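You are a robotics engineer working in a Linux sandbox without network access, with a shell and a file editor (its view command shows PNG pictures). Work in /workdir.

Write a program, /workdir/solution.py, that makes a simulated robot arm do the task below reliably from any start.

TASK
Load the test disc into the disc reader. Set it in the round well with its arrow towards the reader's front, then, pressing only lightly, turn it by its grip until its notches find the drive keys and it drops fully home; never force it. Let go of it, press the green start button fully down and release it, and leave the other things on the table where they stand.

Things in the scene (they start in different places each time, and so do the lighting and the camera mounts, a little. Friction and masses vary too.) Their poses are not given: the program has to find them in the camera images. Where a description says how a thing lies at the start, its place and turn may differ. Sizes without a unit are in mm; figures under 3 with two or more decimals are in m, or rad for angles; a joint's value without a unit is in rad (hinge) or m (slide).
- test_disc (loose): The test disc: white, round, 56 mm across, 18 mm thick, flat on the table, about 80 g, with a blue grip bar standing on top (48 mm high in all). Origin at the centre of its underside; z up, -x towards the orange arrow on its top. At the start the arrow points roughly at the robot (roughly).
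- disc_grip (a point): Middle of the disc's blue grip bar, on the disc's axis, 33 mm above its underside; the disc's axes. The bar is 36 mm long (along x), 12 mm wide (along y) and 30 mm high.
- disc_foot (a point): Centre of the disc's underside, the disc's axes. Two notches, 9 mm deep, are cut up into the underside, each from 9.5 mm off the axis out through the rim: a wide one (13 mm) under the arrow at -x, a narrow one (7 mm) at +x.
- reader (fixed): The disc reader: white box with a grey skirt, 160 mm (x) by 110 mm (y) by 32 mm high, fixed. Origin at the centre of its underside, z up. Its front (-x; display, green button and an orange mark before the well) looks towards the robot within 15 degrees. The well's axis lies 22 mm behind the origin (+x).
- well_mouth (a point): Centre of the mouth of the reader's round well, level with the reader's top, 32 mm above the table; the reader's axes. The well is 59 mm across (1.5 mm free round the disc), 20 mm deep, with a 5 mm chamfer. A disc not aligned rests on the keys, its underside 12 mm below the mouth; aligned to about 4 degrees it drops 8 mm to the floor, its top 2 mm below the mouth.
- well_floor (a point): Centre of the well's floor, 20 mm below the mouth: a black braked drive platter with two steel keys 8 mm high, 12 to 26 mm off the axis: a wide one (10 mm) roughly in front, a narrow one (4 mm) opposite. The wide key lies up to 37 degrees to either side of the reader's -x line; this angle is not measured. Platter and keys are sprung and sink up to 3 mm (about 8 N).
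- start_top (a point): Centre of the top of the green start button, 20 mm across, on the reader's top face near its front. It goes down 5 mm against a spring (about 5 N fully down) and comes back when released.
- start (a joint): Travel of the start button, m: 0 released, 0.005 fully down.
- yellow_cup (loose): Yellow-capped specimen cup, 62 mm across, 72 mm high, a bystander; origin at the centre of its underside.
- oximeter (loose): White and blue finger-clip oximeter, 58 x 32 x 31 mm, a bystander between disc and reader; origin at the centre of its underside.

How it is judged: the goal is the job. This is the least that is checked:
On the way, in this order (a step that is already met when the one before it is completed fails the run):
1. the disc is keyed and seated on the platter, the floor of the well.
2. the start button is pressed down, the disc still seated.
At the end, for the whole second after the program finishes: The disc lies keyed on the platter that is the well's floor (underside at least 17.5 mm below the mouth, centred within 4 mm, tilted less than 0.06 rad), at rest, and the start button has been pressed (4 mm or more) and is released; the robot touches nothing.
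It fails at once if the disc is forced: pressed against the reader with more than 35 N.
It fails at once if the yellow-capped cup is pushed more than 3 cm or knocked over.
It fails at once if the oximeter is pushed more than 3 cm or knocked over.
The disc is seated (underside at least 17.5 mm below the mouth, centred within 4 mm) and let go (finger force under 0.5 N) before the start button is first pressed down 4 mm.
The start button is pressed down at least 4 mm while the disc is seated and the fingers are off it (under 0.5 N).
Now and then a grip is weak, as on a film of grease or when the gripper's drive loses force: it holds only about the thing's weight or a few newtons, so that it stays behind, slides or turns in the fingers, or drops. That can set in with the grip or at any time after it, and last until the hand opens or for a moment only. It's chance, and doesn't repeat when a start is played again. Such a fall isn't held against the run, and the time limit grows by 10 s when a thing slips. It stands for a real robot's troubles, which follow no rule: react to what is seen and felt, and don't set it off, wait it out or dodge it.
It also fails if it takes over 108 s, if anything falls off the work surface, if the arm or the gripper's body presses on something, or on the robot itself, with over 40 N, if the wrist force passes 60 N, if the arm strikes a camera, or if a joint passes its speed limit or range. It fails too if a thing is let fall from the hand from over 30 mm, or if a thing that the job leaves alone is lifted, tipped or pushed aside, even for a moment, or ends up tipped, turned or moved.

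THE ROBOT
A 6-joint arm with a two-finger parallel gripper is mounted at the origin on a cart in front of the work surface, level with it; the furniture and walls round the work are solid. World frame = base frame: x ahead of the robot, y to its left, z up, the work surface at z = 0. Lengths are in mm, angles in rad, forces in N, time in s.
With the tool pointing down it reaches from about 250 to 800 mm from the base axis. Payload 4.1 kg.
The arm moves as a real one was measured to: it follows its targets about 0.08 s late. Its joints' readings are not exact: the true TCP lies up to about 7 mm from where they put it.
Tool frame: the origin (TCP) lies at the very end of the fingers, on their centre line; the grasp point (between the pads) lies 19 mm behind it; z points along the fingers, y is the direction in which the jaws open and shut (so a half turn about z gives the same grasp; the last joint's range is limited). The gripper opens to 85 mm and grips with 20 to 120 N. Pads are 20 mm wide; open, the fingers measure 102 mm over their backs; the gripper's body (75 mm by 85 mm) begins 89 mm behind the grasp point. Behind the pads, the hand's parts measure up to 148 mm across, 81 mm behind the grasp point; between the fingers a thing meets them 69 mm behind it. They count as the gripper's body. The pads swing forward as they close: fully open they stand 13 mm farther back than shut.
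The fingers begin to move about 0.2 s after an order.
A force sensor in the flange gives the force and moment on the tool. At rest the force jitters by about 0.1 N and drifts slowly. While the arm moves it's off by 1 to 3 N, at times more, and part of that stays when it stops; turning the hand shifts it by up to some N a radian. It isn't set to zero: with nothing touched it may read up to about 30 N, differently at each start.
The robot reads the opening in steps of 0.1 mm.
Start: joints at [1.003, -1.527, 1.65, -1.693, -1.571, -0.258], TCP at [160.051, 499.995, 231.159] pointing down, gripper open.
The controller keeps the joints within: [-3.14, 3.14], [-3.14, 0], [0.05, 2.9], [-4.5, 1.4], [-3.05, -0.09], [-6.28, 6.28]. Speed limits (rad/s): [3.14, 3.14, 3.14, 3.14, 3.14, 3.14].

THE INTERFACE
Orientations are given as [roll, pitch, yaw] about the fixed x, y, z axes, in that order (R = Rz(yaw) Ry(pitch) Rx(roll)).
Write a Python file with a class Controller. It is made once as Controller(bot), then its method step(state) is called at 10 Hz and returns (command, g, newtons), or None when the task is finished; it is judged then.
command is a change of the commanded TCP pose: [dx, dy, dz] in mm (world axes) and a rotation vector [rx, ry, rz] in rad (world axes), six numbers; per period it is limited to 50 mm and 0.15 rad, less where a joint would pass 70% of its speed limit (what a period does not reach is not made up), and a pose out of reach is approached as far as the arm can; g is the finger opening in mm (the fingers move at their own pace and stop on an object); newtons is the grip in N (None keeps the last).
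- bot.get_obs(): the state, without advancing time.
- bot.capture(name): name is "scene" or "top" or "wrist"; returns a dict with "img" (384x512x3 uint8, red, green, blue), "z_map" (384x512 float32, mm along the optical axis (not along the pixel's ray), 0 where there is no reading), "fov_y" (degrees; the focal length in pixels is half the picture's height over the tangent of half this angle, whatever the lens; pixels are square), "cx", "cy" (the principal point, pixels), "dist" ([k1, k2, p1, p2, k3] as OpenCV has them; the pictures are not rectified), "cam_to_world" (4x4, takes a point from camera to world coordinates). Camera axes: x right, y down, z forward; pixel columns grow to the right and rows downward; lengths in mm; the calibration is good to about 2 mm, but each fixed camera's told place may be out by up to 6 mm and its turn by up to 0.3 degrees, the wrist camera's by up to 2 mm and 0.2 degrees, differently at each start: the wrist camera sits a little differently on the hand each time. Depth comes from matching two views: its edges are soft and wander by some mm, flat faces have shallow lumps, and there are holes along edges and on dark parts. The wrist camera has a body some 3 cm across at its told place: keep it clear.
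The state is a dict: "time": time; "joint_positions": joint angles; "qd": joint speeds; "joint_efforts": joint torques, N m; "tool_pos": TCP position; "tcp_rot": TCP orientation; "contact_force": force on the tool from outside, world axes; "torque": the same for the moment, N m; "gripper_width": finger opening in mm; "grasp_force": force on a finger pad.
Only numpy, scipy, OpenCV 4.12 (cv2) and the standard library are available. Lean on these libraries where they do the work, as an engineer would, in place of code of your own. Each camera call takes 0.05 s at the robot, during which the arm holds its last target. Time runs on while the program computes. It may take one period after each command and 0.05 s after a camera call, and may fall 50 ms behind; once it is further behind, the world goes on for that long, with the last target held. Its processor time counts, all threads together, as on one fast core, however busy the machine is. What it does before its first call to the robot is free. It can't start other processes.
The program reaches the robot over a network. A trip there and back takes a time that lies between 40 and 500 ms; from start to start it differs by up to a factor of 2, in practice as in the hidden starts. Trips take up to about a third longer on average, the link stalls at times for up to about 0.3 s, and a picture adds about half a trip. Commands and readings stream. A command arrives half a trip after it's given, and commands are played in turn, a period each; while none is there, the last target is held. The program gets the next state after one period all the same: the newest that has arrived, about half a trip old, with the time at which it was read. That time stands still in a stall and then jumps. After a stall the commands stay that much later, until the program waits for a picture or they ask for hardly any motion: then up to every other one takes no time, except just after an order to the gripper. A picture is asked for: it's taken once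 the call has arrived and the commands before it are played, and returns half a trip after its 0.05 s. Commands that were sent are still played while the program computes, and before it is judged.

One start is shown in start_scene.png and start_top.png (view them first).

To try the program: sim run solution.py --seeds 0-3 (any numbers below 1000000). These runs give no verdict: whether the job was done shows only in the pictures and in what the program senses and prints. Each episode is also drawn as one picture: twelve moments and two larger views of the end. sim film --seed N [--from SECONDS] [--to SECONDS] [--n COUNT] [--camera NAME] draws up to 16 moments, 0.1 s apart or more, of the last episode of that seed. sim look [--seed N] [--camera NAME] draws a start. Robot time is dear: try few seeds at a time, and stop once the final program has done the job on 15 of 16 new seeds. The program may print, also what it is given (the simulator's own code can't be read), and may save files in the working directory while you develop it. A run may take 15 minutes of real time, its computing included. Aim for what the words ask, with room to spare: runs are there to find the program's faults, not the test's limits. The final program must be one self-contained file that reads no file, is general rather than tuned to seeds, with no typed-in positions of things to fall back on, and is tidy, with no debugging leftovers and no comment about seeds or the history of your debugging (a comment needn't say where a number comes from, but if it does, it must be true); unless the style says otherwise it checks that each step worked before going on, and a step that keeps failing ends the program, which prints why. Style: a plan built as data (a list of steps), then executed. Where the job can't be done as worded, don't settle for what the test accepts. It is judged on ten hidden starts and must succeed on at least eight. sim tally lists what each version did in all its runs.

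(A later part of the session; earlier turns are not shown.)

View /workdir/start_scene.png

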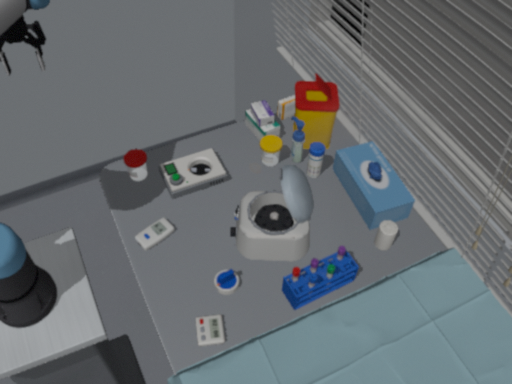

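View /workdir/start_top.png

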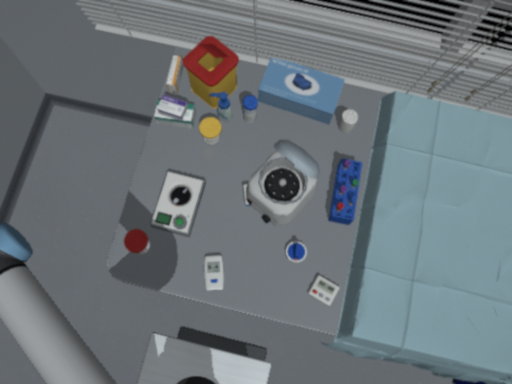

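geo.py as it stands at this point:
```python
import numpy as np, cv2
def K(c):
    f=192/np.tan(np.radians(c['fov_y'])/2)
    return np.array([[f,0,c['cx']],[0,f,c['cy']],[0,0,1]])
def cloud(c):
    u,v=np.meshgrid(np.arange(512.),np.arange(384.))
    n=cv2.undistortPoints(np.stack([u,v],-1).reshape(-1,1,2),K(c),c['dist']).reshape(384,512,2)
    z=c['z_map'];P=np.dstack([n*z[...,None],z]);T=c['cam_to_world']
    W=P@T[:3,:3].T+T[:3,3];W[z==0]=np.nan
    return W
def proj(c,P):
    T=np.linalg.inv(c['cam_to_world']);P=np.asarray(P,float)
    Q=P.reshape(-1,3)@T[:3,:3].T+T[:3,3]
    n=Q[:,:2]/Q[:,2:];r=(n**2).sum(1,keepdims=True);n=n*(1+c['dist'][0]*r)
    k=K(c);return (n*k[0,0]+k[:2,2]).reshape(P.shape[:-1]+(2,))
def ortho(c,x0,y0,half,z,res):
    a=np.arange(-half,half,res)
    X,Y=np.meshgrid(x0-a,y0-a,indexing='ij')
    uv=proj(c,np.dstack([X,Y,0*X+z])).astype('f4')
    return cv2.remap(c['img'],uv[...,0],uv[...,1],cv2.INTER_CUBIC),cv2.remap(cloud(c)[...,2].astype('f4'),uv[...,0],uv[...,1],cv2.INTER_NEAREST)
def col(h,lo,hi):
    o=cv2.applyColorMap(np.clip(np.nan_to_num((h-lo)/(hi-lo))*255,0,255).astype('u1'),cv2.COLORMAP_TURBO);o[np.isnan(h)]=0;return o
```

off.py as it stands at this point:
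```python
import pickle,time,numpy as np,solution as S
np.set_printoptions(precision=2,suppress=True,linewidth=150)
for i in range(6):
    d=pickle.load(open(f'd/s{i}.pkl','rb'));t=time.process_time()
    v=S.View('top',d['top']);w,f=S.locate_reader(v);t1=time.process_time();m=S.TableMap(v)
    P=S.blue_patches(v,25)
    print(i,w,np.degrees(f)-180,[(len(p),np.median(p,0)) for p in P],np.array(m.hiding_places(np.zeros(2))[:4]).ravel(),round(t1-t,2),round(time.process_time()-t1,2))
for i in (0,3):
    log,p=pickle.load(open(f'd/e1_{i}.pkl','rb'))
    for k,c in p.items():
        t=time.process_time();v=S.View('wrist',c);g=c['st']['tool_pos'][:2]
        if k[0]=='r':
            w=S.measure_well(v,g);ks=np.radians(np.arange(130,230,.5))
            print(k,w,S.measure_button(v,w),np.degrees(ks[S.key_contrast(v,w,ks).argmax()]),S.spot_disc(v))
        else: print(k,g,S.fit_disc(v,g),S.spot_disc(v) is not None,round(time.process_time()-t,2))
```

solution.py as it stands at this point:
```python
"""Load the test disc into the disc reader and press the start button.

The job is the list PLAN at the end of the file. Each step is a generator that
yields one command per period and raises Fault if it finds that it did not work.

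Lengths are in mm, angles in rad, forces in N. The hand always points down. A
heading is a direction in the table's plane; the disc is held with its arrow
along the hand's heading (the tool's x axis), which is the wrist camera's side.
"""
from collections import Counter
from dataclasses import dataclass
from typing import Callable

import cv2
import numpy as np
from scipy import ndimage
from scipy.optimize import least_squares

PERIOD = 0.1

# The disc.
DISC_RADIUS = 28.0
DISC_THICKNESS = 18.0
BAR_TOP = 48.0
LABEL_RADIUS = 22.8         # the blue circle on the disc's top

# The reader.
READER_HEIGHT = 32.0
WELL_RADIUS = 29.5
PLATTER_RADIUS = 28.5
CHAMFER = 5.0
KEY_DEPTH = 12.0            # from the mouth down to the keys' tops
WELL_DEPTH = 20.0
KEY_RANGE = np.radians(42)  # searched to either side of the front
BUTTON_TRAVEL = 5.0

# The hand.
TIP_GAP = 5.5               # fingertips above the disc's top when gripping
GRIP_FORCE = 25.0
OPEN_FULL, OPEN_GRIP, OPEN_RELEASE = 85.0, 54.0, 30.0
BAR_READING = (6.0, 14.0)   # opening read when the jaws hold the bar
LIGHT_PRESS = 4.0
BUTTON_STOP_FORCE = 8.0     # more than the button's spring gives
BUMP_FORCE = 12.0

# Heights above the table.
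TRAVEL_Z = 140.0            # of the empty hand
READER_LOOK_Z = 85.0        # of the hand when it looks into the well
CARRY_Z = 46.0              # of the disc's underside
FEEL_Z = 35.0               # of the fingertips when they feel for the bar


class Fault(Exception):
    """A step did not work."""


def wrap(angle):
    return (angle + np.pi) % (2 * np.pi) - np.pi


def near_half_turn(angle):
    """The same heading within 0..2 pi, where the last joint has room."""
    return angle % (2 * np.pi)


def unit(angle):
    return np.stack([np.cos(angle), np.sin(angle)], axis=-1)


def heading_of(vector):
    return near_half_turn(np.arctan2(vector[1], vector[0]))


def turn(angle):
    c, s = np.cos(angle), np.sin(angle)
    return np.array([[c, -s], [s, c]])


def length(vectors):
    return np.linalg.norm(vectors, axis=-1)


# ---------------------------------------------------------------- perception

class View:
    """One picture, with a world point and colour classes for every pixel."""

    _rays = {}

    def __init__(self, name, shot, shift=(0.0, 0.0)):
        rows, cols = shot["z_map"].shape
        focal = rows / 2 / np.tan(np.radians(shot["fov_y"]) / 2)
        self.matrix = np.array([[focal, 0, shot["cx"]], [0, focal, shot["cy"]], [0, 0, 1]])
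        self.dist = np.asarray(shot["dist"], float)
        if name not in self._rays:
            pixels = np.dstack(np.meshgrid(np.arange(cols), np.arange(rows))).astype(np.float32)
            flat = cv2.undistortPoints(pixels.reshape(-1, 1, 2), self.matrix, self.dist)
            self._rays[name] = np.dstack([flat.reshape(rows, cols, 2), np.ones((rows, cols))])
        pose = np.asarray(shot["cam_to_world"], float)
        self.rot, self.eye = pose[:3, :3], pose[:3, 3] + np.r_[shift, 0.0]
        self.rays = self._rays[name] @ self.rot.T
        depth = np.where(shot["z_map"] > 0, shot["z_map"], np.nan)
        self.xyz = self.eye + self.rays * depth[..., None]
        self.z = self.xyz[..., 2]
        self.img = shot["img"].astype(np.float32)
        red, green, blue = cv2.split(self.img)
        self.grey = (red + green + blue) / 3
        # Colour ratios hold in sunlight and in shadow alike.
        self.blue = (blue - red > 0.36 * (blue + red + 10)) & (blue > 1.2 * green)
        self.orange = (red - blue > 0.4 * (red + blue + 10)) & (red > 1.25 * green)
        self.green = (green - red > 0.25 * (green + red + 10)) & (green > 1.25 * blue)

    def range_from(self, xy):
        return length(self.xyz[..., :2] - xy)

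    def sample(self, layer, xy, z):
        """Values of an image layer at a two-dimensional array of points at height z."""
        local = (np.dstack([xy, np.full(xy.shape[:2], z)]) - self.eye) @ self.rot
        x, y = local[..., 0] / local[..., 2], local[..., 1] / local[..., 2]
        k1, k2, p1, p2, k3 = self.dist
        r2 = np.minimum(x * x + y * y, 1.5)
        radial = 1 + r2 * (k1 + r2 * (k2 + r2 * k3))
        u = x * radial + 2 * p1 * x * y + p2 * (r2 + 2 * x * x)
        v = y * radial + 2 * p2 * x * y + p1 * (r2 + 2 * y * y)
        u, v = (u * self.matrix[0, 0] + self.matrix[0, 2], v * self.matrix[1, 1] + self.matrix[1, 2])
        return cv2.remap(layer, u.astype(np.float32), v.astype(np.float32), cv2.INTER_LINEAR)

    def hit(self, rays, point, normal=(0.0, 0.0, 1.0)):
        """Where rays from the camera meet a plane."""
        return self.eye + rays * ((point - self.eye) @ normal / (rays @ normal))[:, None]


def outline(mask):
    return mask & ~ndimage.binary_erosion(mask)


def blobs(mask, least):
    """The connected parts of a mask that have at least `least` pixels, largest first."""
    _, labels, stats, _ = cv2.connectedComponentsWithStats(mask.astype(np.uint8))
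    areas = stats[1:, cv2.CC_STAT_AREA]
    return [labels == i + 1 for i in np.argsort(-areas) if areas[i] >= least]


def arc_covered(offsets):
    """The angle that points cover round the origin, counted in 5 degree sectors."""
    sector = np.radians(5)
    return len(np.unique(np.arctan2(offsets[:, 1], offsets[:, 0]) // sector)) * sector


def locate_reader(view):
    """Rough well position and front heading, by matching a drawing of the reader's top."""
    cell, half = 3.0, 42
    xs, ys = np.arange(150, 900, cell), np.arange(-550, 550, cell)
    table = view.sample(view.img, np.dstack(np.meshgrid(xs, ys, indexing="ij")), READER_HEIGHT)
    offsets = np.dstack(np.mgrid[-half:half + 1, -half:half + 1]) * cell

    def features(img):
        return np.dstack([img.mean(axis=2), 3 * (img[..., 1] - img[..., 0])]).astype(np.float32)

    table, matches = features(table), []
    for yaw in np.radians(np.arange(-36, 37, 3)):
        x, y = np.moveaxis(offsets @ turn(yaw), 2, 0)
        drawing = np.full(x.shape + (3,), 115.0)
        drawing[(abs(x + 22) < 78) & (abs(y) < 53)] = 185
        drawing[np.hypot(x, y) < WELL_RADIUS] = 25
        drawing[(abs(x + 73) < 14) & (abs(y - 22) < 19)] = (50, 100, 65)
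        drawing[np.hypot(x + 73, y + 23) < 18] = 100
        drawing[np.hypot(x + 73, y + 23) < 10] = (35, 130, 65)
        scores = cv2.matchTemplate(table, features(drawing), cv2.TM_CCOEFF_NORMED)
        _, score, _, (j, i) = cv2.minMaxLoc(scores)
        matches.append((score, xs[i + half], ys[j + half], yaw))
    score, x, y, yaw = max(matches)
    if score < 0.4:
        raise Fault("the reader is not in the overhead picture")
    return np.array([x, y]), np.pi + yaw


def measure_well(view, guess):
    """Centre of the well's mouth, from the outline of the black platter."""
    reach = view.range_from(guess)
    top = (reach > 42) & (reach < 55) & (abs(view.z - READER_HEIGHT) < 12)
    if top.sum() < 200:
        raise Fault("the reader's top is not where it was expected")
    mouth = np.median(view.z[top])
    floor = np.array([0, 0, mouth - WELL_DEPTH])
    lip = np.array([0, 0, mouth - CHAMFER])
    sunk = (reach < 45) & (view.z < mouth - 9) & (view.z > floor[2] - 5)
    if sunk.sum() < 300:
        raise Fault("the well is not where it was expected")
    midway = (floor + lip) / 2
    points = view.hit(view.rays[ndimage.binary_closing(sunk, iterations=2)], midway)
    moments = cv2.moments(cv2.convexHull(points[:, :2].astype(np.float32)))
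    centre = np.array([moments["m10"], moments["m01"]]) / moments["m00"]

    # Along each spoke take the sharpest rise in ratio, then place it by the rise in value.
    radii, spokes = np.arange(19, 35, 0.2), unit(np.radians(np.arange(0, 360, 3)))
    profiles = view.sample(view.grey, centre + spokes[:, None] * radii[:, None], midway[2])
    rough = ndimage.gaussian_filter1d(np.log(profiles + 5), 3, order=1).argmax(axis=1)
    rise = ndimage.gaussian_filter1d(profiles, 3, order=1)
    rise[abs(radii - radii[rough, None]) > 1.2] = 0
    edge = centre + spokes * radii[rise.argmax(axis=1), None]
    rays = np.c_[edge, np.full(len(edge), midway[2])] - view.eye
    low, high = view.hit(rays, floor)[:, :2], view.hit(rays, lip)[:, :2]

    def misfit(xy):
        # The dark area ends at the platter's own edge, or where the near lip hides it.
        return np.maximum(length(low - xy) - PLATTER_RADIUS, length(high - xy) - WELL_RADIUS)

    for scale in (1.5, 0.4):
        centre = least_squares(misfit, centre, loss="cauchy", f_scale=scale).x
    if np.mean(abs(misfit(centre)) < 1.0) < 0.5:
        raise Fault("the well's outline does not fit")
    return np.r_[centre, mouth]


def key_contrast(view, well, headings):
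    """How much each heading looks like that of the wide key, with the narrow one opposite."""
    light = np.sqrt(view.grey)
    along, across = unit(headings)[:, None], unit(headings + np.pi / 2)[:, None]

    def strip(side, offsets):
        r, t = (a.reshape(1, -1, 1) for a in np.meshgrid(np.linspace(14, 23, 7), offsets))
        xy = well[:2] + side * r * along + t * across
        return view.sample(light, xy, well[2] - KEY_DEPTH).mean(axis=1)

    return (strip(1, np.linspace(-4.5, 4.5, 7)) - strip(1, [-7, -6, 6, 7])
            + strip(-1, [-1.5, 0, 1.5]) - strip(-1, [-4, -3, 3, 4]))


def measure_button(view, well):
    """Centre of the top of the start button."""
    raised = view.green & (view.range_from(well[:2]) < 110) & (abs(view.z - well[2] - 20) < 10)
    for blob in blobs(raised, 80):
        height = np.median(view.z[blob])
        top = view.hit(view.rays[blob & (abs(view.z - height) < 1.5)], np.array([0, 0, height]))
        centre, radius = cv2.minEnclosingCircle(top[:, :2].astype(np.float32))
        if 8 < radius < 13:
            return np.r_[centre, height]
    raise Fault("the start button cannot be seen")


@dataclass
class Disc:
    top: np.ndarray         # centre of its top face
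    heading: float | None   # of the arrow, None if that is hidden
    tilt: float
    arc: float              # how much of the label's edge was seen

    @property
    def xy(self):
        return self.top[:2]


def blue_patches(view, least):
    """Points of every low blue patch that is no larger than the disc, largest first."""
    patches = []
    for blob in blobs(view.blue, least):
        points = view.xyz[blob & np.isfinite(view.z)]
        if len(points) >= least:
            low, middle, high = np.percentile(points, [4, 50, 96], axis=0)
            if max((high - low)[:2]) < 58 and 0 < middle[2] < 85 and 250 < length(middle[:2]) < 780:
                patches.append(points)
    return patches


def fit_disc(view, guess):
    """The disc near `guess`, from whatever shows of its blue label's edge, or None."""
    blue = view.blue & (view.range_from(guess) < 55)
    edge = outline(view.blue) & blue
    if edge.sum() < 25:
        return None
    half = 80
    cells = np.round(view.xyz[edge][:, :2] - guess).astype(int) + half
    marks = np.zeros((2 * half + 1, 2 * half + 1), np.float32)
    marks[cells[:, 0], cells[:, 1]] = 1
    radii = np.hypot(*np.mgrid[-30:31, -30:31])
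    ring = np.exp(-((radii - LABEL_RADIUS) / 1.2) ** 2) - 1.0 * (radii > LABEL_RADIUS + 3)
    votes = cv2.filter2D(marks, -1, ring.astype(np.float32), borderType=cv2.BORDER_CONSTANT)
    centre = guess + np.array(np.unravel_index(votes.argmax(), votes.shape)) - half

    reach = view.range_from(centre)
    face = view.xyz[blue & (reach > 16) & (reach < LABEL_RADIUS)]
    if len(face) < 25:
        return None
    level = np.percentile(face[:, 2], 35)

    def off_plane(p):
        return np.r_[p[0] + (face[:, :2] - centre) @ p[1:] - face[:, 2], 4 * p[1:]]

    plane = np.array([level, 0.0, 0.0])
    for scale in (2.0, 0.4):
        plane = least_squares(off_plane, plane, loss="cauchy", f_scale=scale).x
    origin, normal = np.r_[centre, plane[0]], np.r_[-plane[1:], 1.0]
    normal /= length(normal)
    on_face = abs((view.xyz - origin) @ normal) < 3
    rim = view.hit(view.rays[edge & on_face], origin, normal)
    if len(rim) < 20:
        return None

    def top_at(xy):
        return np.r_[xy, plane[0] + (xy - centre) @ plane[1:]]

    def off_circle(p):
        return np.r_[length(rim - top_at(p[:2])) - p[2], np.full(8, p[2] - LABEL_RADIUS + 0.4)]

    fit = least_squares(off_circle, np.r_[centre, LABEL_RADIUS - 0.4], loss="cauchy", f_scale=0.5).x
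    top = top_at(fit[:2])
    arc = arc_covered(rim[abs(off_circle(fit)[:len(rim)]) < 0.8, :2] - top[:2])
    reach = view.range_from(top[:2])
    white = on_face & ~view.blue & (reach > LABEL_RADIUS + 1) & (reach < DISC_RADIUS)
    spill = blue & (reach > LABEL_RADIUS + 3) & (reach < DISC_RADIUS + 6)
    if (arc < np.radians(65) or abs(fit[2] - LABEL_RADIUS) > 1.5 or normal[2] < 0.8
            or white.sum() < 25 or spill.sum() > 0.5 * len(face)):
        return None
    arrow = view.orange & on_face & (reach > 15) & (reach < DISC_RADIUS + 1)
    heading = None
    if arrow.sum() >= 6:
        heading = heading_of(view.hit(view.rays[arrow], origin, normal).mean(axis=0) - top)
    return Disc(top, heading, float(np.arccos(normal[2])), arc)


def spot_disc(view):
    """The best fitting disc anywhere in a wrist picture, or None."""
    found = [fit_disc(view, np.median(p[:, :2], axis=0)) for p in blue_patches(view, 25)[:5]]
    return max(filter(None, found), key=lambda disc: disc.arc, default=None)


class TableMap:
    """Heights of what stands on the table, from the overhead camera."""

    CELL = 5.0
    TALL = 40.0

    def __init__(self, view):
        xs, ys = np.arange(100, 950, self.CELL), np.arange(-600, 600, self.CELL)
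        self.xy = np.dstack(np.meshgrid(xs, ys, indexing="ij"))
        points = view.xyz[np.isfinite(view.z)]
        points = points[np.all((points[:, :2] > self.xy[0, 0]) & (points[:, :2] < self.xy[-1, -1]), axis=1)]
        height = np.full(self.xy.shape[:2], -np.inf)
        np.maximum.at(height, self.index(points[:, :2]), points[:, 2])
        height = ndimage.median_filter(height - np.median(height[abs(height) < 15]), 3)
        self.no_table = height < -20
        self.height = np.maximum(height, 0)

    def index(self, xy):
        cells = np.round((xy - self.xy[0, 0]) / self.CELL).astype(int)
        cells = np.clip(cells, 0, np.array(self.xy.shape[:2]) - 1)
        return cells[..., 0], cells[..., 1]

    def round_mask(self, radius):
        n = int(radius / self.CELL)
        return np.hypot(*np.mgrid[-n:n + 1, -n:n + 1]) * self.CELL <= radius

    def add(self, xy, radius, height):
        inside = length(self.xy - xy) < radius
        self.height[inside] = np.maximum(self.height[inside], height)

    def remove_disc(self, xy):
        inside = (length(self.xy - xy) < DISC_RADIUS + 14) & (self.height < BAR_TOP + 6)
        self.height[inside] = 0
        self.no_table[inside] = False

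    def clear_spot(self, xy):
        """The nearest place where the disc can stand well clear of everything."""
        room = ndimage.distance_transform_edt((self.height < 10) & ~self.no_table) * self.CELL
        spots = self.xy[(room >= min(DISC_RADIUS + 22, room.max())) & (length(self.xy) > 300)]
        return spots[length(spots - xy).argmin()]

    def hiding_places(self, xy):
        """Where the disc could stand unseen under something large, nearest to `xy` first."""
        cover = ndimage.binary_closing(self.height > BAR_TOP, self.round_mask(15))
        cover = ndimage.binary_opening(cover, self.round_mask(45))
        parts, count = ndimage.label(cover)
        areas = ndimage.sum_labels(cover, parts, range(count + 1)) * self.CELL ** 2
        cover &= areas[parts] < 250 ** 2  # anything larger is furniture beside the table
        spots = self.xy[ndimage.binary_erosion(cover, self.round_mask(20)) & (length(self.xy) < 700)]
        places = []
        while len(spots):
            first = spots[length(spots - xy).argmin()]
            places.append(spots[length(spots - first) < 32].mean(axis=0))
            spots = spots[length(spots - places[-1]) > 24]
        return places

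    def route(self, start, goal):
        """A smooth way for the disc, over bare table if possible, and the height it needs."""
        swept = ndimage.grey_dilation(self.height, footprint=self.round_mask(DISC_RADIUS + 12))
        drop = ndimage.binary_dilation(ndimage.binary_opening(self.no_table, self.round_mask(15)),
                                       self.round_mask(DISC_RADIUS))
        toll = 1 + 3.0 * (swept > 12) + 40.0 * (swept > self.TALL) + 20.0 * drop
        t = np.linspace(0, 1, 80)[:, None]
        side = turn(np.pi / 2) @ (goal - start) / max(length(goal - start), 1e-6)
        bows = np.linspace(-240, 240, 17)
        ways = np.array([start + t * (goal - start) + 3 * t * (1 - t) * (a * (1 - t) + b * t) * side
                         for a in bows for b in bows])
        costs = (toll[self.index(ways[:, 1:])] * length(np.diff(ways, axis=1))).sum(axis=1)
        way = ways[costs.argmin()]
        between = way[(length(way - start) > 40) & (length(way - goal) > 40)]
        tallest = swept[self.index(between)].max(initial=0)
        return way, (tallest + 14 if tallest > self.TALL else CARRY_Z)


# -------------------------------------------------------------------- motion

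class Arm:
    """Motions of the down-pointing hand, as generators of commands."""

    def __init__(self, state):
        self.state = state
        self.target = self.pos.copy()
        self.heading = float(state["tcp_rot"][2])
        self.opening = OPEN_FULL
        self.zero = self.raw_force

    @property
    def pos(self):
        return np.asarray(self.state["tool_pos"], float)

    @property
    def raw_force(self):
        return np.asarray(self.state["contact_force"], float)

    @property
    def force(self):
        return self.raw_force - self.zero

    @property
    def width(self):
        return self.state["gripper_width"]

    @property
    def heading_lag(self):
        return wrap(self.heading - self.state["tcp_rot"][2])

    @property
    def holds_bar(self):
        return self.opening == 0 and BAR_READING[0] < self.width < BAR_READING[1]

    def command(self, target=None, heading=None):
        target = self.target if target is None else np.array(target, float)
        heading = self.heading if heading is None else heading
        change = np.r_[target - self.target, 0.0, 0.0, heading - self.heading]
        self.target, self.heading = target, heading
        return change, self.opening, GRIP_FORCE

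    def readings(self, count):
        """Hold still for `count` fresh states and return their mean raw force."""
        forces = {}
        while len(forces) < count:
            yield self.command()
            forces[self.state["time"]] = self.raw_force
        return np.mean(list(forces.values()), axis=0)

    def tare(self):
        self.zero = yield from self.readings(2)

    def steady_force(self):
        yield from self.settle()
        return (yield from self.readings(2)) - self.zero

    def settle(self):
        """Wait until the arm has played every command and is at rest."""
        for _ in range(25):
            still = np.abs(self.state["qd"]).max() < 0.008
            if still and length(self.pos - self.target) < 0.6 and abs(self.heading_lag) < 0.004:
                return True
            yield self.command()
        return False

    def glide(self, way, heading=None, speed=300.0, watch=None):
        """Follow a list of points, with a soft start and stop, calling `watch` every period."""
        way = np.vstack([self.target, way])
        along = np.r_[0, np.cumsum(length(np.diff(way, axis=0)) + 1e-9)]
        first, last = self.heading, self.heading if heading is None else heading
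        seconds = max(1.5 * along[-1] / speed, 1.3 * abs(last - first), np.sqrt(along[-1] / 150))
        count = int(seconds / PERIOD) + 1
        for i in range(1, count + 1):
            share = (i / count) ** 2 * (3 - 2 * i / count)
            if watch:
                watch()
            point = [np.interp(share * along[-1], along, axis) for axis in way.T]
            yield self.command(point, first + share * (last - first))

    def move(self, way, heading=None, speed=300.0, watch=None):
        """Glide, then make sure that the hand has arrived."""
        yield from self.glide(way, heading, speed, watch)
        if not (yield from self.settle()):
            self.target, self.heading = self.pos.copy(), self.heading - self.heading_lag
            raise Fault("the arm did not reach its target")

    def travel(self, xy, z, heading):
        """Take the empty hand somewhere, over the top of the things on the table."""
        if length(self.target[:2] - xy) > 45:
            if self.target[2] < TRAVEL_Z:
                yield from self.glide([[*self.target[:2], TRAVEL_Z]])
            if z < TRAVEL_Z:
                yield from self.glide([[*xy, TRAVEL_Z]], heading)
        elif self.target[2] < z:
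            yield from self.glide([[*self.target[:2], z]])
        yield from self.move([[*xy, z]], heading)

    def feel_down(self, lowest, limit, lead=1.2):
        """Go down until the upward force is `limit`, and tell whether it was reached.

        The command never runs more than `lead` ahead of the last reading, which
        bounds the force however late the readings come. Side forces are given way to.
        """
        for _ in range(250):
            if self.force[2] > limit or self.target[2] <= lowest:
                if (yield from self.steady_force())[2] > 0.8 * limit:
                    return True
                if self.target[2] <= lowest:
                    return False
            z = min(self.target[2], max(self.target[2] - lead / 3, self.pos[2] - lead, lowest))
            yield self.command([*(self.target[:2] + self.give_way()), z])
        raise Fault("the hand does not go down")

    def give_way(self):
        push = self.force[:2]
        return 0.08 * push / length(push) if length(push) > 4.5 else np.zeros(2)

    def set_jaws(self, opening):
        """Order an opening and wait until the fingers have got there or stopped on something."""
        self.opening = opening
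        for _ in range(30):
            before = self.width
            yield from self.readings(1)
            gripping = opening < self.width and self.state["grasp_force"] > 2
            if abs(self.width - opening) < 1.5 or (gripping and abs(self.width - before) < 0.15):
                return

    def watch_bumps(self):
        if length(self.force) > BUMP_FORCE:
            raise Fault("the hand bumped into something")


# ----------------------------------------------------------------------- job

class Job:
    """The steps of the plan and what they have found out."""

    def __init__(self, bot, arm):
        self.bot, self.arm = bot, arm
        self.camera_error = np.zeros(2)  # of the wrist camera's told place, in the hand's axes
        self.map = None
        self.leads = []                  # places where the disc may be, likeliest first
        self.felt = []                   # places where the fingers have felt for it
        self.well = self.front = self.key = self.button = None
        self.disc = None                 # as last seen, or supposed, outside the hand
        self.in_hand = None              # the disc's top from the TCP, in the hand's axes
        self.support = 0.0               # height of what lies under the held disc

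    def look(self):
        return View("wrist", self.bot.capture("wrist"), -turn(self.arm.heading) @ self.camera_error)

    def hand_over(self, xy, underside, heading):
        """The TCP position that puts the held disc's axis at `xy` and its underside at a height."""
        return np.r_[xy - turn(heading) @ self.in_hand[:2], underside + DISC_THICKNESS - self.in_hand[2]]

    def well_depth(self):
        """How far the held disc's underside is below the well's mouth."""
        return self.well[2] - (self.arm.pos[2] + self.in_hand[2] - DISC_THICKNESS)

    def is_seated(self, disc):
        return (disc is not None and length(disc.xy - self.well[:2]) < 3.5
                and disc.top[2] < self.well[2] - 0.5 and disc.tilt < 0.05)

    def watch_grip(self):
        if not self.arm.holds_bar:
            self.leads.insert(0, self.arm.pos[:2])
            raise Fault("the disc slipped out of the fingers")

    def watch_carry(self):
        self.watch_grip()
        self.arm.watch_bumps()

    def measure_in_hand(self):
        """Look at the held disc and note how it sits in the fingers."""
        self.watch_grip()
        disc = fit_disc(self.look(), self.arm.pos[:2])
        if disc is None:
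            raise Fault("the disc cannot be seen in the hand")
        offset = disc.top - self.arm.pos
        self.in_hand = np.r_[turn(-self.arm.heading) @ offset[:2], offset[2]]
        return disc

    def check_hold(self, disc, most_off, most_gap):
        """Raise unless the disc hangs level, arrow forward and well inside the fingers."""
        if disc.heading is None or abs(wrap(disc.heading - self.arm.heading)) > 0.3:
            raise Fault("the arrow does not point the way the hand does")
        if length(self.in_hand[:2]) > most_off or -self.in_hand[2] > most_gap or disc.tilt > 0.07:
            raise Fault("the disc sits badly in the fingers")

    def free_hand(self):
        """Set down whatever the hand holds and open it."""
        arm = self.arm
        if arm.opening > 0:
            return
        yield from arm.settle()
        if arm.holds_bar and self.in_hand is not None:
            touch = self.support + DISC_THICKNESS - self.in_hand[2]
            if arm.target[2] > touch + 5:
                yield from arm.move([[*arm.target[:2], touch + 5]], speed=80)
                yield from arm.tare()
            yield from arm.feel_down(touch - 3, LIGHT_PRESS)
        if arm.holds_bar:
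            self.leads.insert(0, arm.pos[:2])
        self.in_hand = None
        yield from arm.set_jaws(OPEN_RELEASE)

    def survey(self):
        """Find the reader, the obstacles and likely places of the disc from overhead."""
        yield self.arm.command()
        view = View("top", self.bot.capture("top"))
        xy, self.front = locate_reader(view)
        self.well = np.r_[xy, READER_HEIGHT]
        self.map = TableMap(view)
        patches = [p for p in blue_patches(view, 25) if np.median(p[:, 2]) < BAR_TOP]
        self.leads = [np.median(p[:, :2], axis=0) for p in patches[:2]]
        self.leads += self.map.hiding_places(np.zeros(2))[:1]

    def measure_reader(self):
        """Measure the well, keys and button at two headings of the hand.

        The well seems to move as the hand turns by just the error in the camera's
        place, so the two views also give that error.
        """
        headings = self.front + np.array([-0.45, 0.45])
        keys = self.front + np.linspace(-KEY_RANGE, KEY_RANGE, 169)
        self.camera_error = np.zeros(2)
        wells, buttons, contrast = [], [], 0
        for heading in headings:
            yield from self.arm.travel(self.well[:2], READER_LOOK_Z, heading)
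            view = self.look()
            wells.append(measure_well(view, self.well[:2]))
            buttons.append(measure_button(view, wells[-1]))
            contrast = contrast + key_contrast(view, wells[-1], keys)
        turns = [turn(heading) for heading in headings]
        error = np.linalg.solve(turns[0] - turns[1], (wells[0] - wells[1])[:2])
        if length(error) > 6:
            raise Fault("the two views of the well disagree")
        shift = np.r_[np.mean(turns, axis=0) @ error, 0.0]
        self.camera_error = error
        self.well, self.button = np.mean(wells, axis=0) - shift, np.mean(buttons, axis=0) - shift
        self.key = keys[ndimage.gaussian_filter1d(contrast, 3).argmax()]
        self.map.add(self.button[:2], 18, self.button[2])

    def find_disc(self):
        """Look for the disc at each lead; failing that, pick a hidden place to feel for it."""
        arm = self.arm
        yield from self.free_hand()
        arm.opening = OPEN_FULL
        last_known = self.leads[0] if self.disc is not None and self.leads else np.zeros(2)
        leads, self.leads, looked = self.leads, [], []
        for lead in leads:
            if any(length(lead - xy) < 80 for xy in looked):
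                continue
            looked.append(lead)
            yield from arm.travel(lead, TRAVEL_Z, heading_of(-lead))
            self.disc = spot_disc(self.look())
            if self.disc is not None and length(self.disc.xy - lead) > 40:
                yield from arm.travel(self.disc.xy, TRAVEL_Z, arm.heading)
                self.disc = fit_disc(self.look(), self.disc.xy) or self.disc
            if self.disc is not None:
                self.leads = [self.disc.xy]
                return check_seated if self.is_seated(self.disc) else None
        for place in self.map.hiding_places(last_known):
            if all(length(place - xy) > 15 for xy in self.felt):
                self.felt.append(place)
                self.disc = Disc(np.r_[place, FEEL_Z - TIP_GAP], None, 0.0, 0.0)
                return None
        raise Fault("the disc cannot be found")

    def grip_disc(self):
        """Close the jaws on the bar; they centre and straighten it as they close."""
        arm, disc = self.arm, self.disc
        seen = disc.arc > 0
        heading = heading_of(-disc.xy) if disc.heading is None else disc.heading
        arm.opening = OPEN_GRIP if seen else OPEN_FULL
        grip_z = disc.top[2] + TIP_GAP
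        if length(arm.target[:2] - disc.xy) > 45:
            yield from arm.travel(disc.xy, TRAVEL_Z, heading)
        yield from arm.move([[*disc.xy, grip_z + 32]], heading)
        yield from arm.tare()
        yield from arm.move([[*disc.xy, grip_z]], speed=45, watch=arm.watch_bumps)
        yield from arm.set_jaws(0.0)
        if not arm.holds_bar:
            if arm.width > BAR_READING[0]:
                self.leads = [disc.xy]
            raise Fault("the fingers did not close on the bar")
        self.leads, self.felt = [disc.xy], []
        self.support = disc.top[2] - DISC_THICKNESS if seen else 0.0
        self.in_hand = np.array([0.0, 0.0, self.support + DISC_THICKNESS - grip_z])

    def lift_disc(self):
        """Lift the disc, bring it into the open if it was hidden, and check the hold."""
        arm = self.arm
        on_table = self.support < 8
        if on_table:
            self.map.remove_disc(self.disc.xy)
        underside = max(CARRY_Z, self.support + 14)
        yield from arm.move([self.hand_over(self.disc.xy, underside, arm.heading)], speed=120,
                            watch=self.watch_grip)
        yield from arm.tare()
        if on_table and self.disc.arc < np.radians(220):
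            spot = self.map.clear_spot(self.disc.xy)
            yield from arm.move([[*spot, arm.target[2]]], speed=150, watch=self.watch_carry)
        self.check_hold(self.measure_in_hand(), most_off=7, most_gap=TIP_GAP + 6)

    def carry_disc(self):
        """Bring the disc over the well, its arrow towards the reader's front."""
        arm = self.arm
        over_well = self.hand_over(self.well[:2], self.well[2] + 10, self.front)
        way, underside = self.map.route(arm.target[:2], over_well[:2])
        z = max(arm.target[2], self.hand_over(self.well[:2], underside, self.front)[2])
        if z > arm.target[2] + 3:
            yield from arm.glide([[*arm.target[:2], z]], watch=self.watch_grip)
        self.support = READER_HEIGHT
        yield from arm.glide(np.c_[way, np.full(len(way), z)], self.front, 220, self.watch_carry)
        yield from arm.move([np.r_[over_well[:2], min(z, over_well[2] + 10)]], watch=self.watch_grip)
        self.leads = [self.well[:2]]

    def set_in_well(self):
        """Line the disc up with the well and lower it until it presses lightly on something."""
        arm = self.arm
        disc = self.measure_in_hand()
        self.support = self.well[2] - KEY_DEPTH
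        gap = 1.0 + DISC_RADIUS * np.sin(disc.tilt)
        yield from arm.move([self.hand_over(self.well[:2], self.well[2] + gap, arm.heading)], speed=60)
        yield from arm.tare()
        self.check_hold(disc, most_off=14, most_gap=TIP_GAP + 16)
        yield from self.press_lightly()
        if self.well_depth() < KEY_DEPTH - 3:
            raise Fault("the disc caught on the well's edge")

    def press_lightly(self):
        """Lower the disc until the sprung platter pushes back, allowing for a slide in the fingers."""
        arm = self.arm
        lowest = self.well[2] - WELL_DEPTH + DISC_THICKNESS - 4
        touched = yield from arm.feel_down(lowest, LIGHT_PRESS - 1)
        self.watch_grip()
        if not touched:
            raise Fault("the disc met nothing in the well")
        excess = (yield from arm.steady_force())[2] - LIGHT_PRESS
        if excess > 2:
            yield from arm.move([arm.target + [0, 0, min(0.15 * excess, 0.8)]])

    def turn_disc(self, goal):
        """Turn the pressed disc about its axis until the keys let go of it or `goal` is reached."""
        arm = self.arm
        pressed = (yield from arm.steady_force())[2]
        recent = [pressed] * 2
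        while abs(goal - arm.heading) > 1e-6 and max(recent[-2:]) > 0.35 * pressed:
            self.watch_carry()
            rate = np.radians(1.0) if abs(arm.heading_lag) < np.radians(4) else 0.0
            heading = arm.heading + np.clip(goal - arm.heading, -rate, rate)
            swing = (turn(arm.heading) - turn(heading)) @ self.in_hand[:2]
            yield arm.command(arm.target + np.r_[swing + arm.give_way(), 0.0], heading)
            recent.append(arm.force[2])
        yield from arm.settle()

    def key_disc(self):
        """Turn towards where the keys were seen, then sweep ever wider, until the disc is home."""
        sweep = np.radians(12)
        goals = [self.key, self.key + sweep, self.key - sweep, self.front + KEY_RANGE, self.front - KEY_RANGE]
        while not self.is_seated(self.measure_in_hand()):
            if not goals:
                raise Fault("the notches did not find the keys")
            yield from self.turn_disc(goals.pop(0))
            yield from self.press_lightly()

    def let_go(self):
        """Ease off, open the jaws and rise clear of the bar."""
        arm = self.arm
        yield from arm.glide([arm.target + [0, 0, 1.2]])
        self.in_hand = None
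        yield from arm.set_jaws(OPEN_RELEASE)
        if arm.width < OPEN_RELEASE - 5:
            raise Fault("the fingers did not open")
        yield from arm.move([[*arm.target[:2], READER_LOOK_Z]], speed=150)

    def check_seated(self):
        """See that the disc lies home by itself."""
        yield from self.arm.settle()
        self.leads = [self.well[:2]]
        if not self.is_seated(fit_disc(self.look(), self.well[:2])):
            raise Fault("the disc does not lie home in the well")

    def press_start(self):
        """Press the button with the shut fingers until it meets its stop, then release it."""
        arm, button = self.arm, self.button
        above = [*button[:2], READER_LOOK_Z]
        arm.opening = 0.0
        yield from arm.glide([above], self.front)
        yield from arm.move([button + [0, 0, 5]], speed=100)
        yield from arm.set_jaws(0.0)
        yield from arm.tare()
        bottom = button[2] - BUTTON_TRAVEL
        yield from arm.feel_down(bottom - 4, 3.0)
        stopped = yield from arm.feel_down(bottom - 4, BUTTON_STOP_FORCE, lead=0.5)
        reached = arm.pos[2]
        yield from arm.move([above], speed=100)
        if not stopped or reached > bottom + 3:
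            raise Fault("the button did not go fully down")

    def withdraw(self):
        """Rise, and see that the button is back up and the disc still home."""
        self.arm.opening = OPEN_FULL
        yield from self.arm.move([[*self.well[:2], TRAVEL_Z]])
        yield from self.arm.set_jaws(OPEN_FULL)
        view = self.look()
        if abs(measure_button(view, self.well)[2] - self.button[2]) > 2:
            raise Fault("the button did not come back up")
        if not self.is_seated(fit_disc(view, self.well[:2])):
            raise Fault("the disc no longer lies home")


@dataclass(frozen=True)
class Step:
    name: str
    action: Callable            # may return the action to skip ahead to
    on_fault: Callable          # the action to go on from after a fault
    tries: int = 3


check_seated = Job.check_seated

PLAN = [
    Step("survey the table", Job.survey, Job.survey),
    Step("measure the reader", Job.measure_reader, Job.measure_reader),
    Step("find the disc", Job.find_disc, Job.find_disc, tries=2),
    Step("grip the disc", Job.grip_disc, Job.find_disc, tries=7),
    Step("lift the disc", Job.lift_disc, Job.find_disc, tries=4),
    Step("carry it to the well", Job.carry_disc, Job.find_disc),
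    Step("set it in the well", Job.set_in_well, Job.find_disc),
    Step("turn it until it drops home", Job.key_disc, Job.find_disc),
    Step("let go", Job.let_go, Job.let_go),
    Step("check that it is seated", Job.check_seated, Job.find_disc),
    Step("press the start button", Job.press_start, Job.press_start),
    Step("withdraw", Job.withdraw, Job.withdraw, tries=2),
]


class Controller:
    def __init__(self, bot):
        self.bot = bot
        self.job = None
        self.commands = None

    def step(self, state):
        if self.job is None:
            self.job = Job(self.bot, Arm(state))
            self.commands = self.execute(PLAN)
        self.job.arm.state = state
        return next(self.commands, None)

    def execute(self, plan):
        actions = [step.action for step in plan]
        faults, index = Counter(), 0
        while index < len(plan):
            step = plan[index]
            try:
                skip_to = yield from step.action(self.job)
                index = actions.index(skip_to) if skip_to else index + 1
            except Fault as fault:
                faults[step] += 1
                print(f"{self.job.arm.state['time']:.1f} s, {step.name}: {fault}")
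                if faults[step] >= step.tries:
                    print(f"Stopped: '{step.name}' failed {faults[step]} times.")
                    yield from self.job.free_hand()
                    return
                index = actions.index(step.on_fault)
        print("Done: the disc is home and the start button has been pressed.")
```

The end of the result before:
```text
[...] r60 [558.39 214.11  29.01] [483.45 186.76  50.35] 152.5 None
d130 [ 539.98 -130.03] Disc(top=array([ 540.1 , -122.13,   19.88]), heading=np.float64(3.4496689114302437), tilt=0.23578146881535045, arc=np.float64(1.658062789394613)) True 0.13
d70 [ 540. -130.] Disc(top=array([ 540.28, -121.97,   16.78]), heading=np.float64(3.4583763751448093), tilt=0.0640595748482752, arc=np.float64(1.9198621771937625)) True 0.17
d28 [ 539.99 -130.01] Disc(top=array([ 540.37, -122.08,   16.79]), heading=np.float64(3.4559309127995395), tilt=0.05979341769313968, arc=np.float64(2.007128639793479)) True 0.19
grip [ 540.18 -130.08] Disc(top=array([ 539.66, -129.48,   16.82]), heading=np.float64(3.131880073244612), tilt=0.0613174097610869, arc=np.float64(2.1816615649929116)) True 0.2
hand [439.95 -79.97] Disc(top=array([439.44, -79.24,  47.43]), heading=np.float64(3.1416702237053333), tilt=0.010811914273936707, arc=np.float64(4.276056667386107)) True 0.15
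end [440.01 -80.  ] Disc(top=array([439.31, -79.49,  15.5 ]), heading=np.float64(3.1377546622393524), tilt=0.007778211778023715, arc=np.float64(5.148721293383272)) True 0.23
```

```bash
cd /workdir; python - <<'E'
s=open('solution.py').read()
import pickle,numpy as np,cv2
np.set_printoptions(precision=2,suppress=True,linewidth=220)
exec(s.replace('''    if np.mean(abs(misfit(centre)) < 1.0) < 0.5:
''','''    f=lambda p:np.maximum(length(low - p[:2]) - p[2], length(high - p[:2]) - p[3])
    r=least_squares(f,np.r_[centre,27.5,29],loss='cauchy',f_scale=.3).x;print(r,np.mean(abs(f(r))<.4),f(r)[::6])
    if 0:
'''))
O=[]
from geo import *
for i in (0,3):
    log,p=pickle.load(open(f'd/e1_{i}.pkl','rb'))
    for k in ('r150','r100','r60'):
        c=p[k];w=measure_well(View('wrist',c),c['st']['tool_pos'][:2])
    row=[]
    for dz in (20,5,0):
        a,h=ortho(c,w[0],w[1],40,w[2]-dz,.125);a=np.ascontiguousarray((255*(a/255)**.6).astype('u1')[...,::-1])
        for t in np.radians(np.arange(0,360,6)): cv2.circle(a,(int(320+8*(34.5 if dz==0 else 29.5)*np.cos(t)),int(320+8*(34.5 if dz==0 else 29.5)*np.sin(t))),1,(0,0,255),-1)
        row.append(a)
    O.append(np.hstack(row))
cv2.imwrite('a.png',np.vstack(O))
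E
```

View /workdir/a.png

```text
[608.78 170.56  27.82  28.41] 0.85 [-0.06  0.4   0.06 -0.01  0.48  0.2   0.21  0.02 -0.19 -0.26  0.59  0.21 -0.58  0.15  0.46  0.06 -0.1   0.14 -0.08 -0.14]
[608.97 170.71  27.82  28.53] 0.925 [-0.12  0.24 -0.06  0.06  0.04  0.4  -0.02  0.08 -0.29 -0.34  0.5   0.31 -0.21  0.19  0.03  0.03  0.29  0.35 -0.07 -0.15]
[609.14 170.84  27.85  28.61] 0.9583333333333334 [-0.24  0.42  0.16 -0.13  0.04  0.19  0.08  0.03 -0.1  -0.31  0.37  0.02 -0.07 -0.05  0.01  0.19  0.18  0.31 -0.08 -0.19]
[557.86 213.29  27.69  28.63] 0.8 [-0.08 -0.2  -0.15 -0.12  0.15  0.1   0.84 -6.38  0.22  0.69 -0.28  0.04  0.1   0.2   0.21  0.28  0.12  0.06  0.45 -0.  ]
[557.94 213.43  27.76  28.7 ] 0.8333333333333334 [-0.17 -0.08  0.17  0.19  0.03 -0.03 -7.27 -6.94  0.51  0.67 -0.28  0.01 -0.02  0.19  0.01  0.32  0.18 -0.06  0.34 -0.1 ]
[558.16 213.42  27.8   28.83] 0.8666666666666667 [-0.16 -0.16 -0.41 -0.17 -0.19  0.01  0.36 -0.02  0.81  0.01 -0.11 -0.12  0.06 -0.21 -0.2  -0.24  0.21  0.33  0.3   1.16]
```

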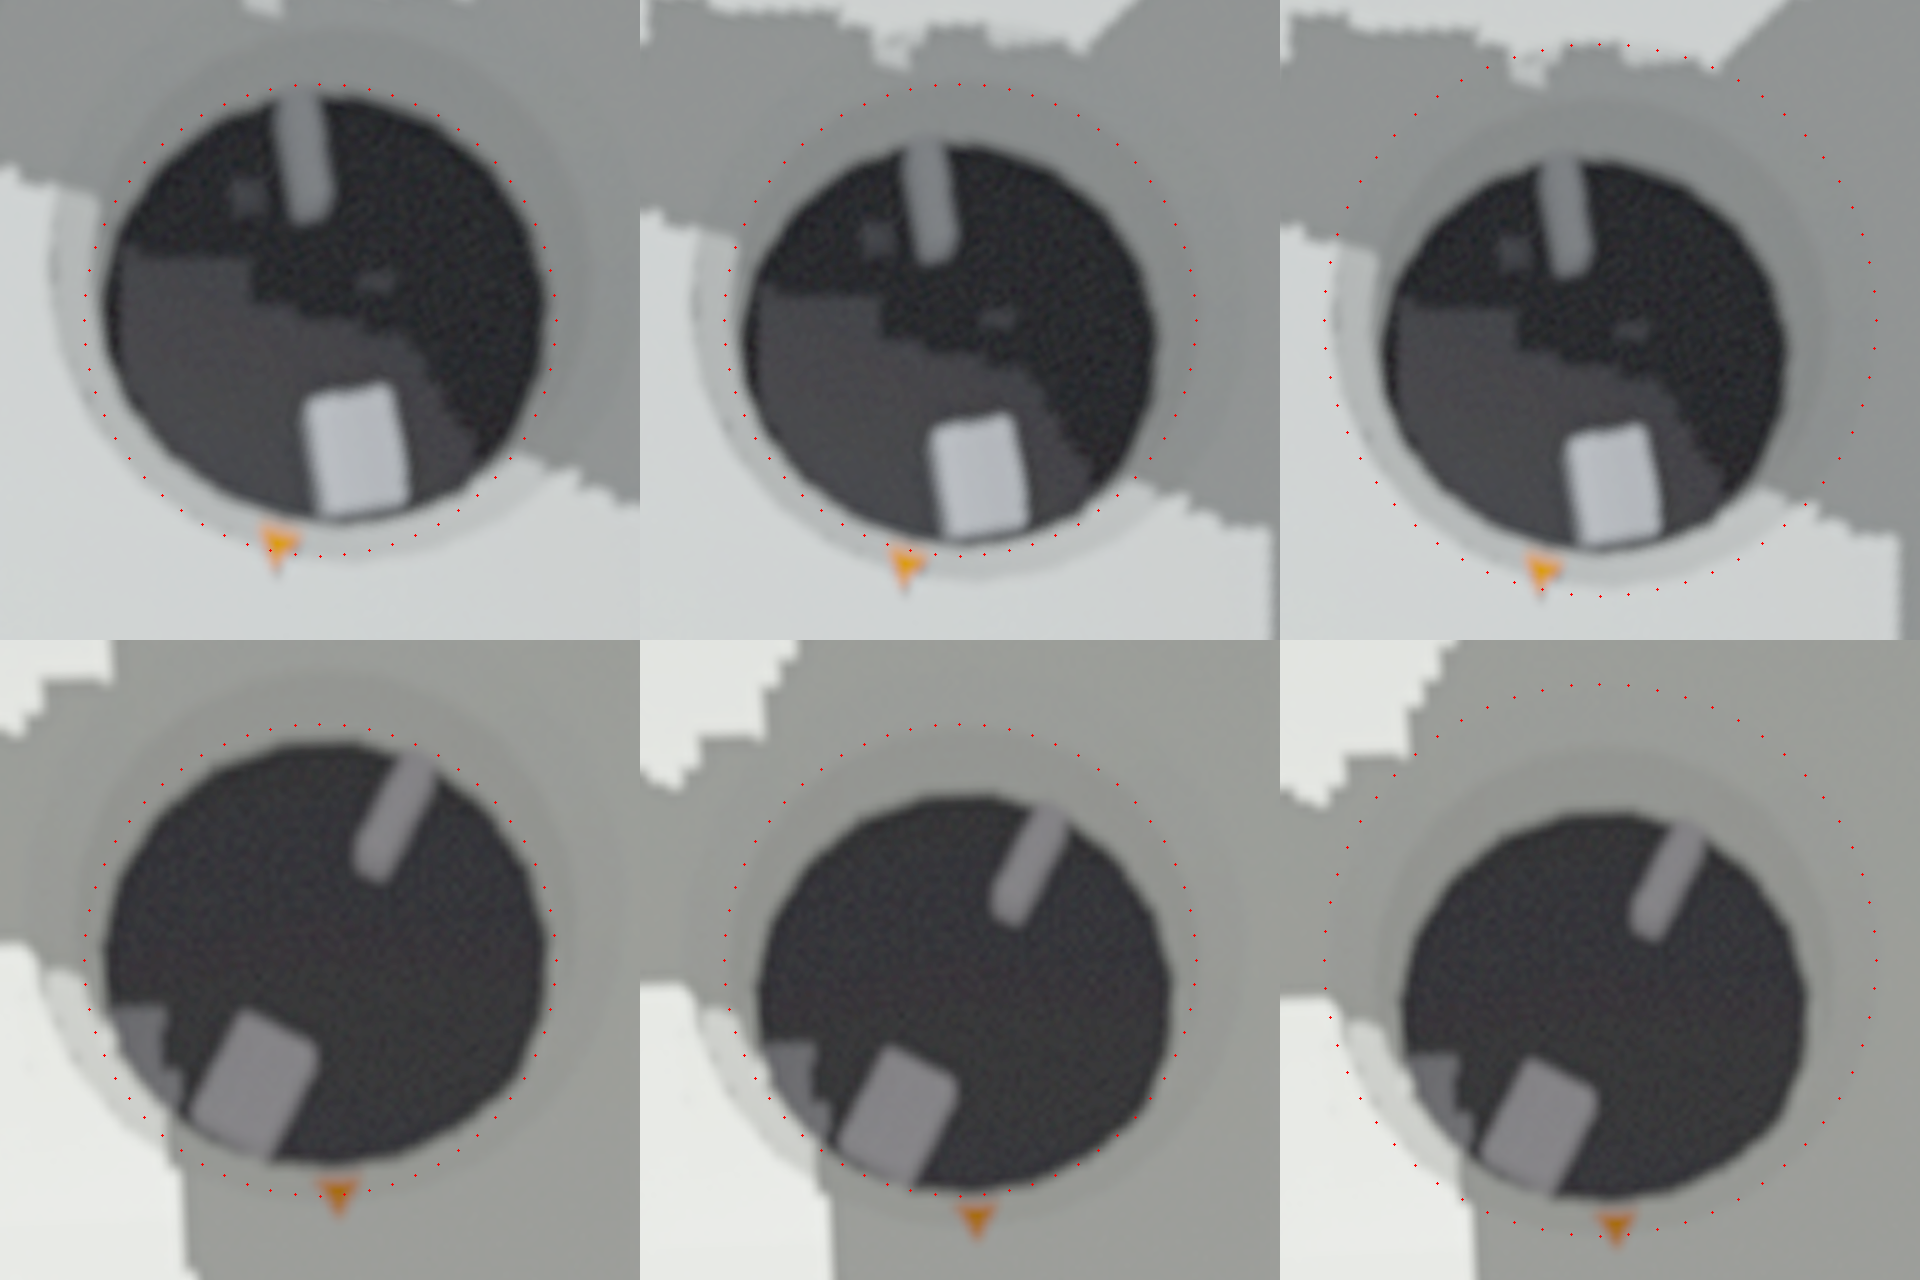

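```bash
cd /workdir; python - <<'E'
s=open('solution.py').read()
def rep(a,b):
    global s
    assert s.count(a)==1,(s.count(a),a);s=s.replace(a,b)
rep('PLATTER_RADIUS = 28.5\n','PLATTER_RADIUS = 27.8       # as it shows in the wrist pictures\nLIP_RADIUS = 28.7           # likewise, at the foot of the chamfer\n')
rep('length(high - xy) - WELL_RADIUS','length(high - xy) - LIP_RADIUS')
rep('''    level = np.percentile(face[:, 2], 35)

    def off_plane(p):
        return np.r_[p[0] + (face[:, :2] - centre) @ p[1:] - face[:, 2], 4 * p[1:]]

    plane = np.array([level, 0.0, 0.0])
    for scale in (2.0, 0.4):
        plane = least_squares(off_plane, plane, loss="cauchy", f_scale=scale).x
''','''
    def off_plane(p):
        return p[0] + (face[:, :2] - centre) @ p[1:] - face[:, 2]

    # Height and slopes of the top face; too little of it in view is taken as level.
    plane = np.array([np.percentile(face[:, 2], 25), 0.0, 0.0])
    if arc_covered(face[:, :2] - centre) > np.pi:
        for scale in (2.0, 0.4):
            plane = least_squares(off_plane, plane, loss="cauchy", f_scale=scale).x
''')
rep('''def spot_disc(view):
    """The best fitting disc anywhere in a wrist picture, or None."""''','''def spot_disc(view, table):
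    """The best fitting disc in a wrist picture that has the table at height `table`, or None."""''')
rep('''    return max(filter(None, found), key=lambda disc: disc.arc, default=None)''','''    found = [disc for disc in found if disc and disc.top[2] > table + DISC_THICKNESS - 3]
    return max(found, key=lambda disc: disc.arc, default=None)''')
rep('spot_disc(self.look())','spot_disc(self.look(), self.well[2] - READER_HEIGHT)')
rep('return check_seated if','return Job.check_seated if')
rep('check_seated = Job.check_seated\n\n','')
open('solution.py','w').write(s)
E
cat > tail.py <<'E'

import pickle as _pk, time as _tm
np.set_printoptions(precision=2,suppress=True,linewidth=170)
_Base=Controller
class _Bot:
    def __init__(s,b,o): s.b=b;s.o=o
    def capture(s,n):
        c=s.b.capture(n);a=s.o.job.arm;s.o.pics.append((n,s.o.cur,c,a.state,a.heading));return c
class Controller(_Base):
    def __init__(s,bot):
        s.pics=[];s.log=[];s.cur='';super().__init__(_Bot(bot,s))
    def execute(s,plan):
        def w(st):
            def f(job):
                s.cur=st.name
                r=yield from st.action(job)
                j=job;n=st.action.__name__
                x={'measure_reader':lambda:(j.well,np.degrees([j.front-np.pi,j.key-j.front]),j.camera_error,j.button),'find_disc':lambda:(j.disc.top,j.disc.heading and round(np.degrees(j.disc.heading)-180),round(j.disc.tilt,3),round(np.degrees(j.disc.arc))),
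                   'lift_disc':lambda:j.in_hand,'carry_disc':lambda:j.arm.pos,'set_in_well':lambda:(j.in_hand,round(j.well_depth(),1),j.arm.force),'key_disc':lambda:(j.in_hand,round(j.well_depth(),1),j.arm.force,round(np.degrees(j.arm.heading-j.key),1))}.get(n)
                if x: print(' ',round(j.arm.state['time'],1),n,str(x()).replace('array','').replace('np.float64',''))
                return M.get(r)
            return f
        M={st.action:w(st) for st in plan}
        yield from super().execute([Step(st.name,M[st.action],M[st.on_fault],st.tries) for st in plan])
    def step(s,st):
        r=super().step(st);a=s.job.arm
        s.log.append((s.cur,st,a.target.copy(),a.heading,a.opening,a.force))
        if r is None:
            n='d/r_%d.pkl'%(abs(s.log[0][1]['contact_force'][0])*1e4);print(n);_pk.dump((s.log,s.pics,s.job.well,s.job.camera_error),open(n,'wb'))
        return r
E
cat > go.sh <<'E'
cat solution.py tail.py > dbg.py; sim run dbg.py --seeds $1
E
cat > tr.py <<'E'
import pickle,sys,numpy as np
np.set_printoptions(precision=2,suppress=True,linewidth=170)
log,pics,w,e=pickle.load(open(f'd/r_{sys.argv[1]}.pkl','rb'))
for c,st,t,h,o,f in log[::int(sys.argv[4]) if len(sys.argv)>4 else 2]:
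    if float(sys.argv[2])<=st['time']<=float(sys.argv[3]): print(c[:8],round(st['time'],1),st['tool_pos'],t-st['tool_pos'],round(np.degrees(st['tcp_rot'][2])%360,1),f,round(st['torque'][2],2),round(st['gripper_width'],1),round(st['grasp_force'],1))
E
sh go.sh 0-1
```

```text
seed 0: ran (58.33 s, 0.33 s of it while the program computed)
  peaks (forces smoothed over 0.04 s; joint_speed as a share of its limit): {'wrist_N': 10.44, 'joint_speed': 0.36}
  printed:
      6.7 measure_reader (([608.89, 169.73,  29.12]), ([-15. ,  24.5]), ([-0.04, -1.06]), ([530.23, 164.71,  50.41]))
      9.6 find_disc (([439.79,  -8.47,  15.77]), 26, 0.007, 295)
      15.4 lift_disc [-0.29 -0.19 -5.43]
      18.0 carry_disc [608.52 169.64  69.41]
      29.5 set_in_well (([-0.36, -0.13, -5.44]), (11.9), ([-2.61, -1.04, 10.35]))
      41.6 key_disc (([-0.15, -0.07, -5.32]), (19.7), ([-2.31, -3.17,  9.67]), (0.0))
    Done: the disc is home and the start button has been pressed.
    d/r_52481.pkl
seed 1: ran (52.26 s, 0.21 s of it while the program computed)
  peaks (forces smoothed over 0.04 s; joint_speed as a share of its limit): {'wrist_N': 12.14, 'joint_speed': 0.48}
  printed:
      6.1 measure_reader (([559.6 , 198.25,  27.9 ]), ([ 15. , -15.5]), ([-0.18,  0.95]), ([491.23, 158.16,  49.28]))
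      8.9 find_disc (([500.78, -87.79,  14.21]), 2, 0.016, 165)
      15.0 lift_disc [ 0.51 -0.35 -4.88]
      18.1 carry_disc [560.11 198.04  69.42]
      28.4 set_in_well (([ 0.26, -0.28, -5.  ]), (11.8), ([-2.82,  0.65, 13.04]))
      38.5 key_disc (([ 0.5 , -0.25, -4.8 ]), (19.5), ([-1.48, -0.54, 11.64]), (0.0))
    Done: the disc is home and the start button has been pressed.
    d/r_12277.pkl
seed 0 drawn, picture: /workdir/pics/film_10_0.png
seed 1 drawn, picture: /workdir/pics/film_10_1.png
2 run
```

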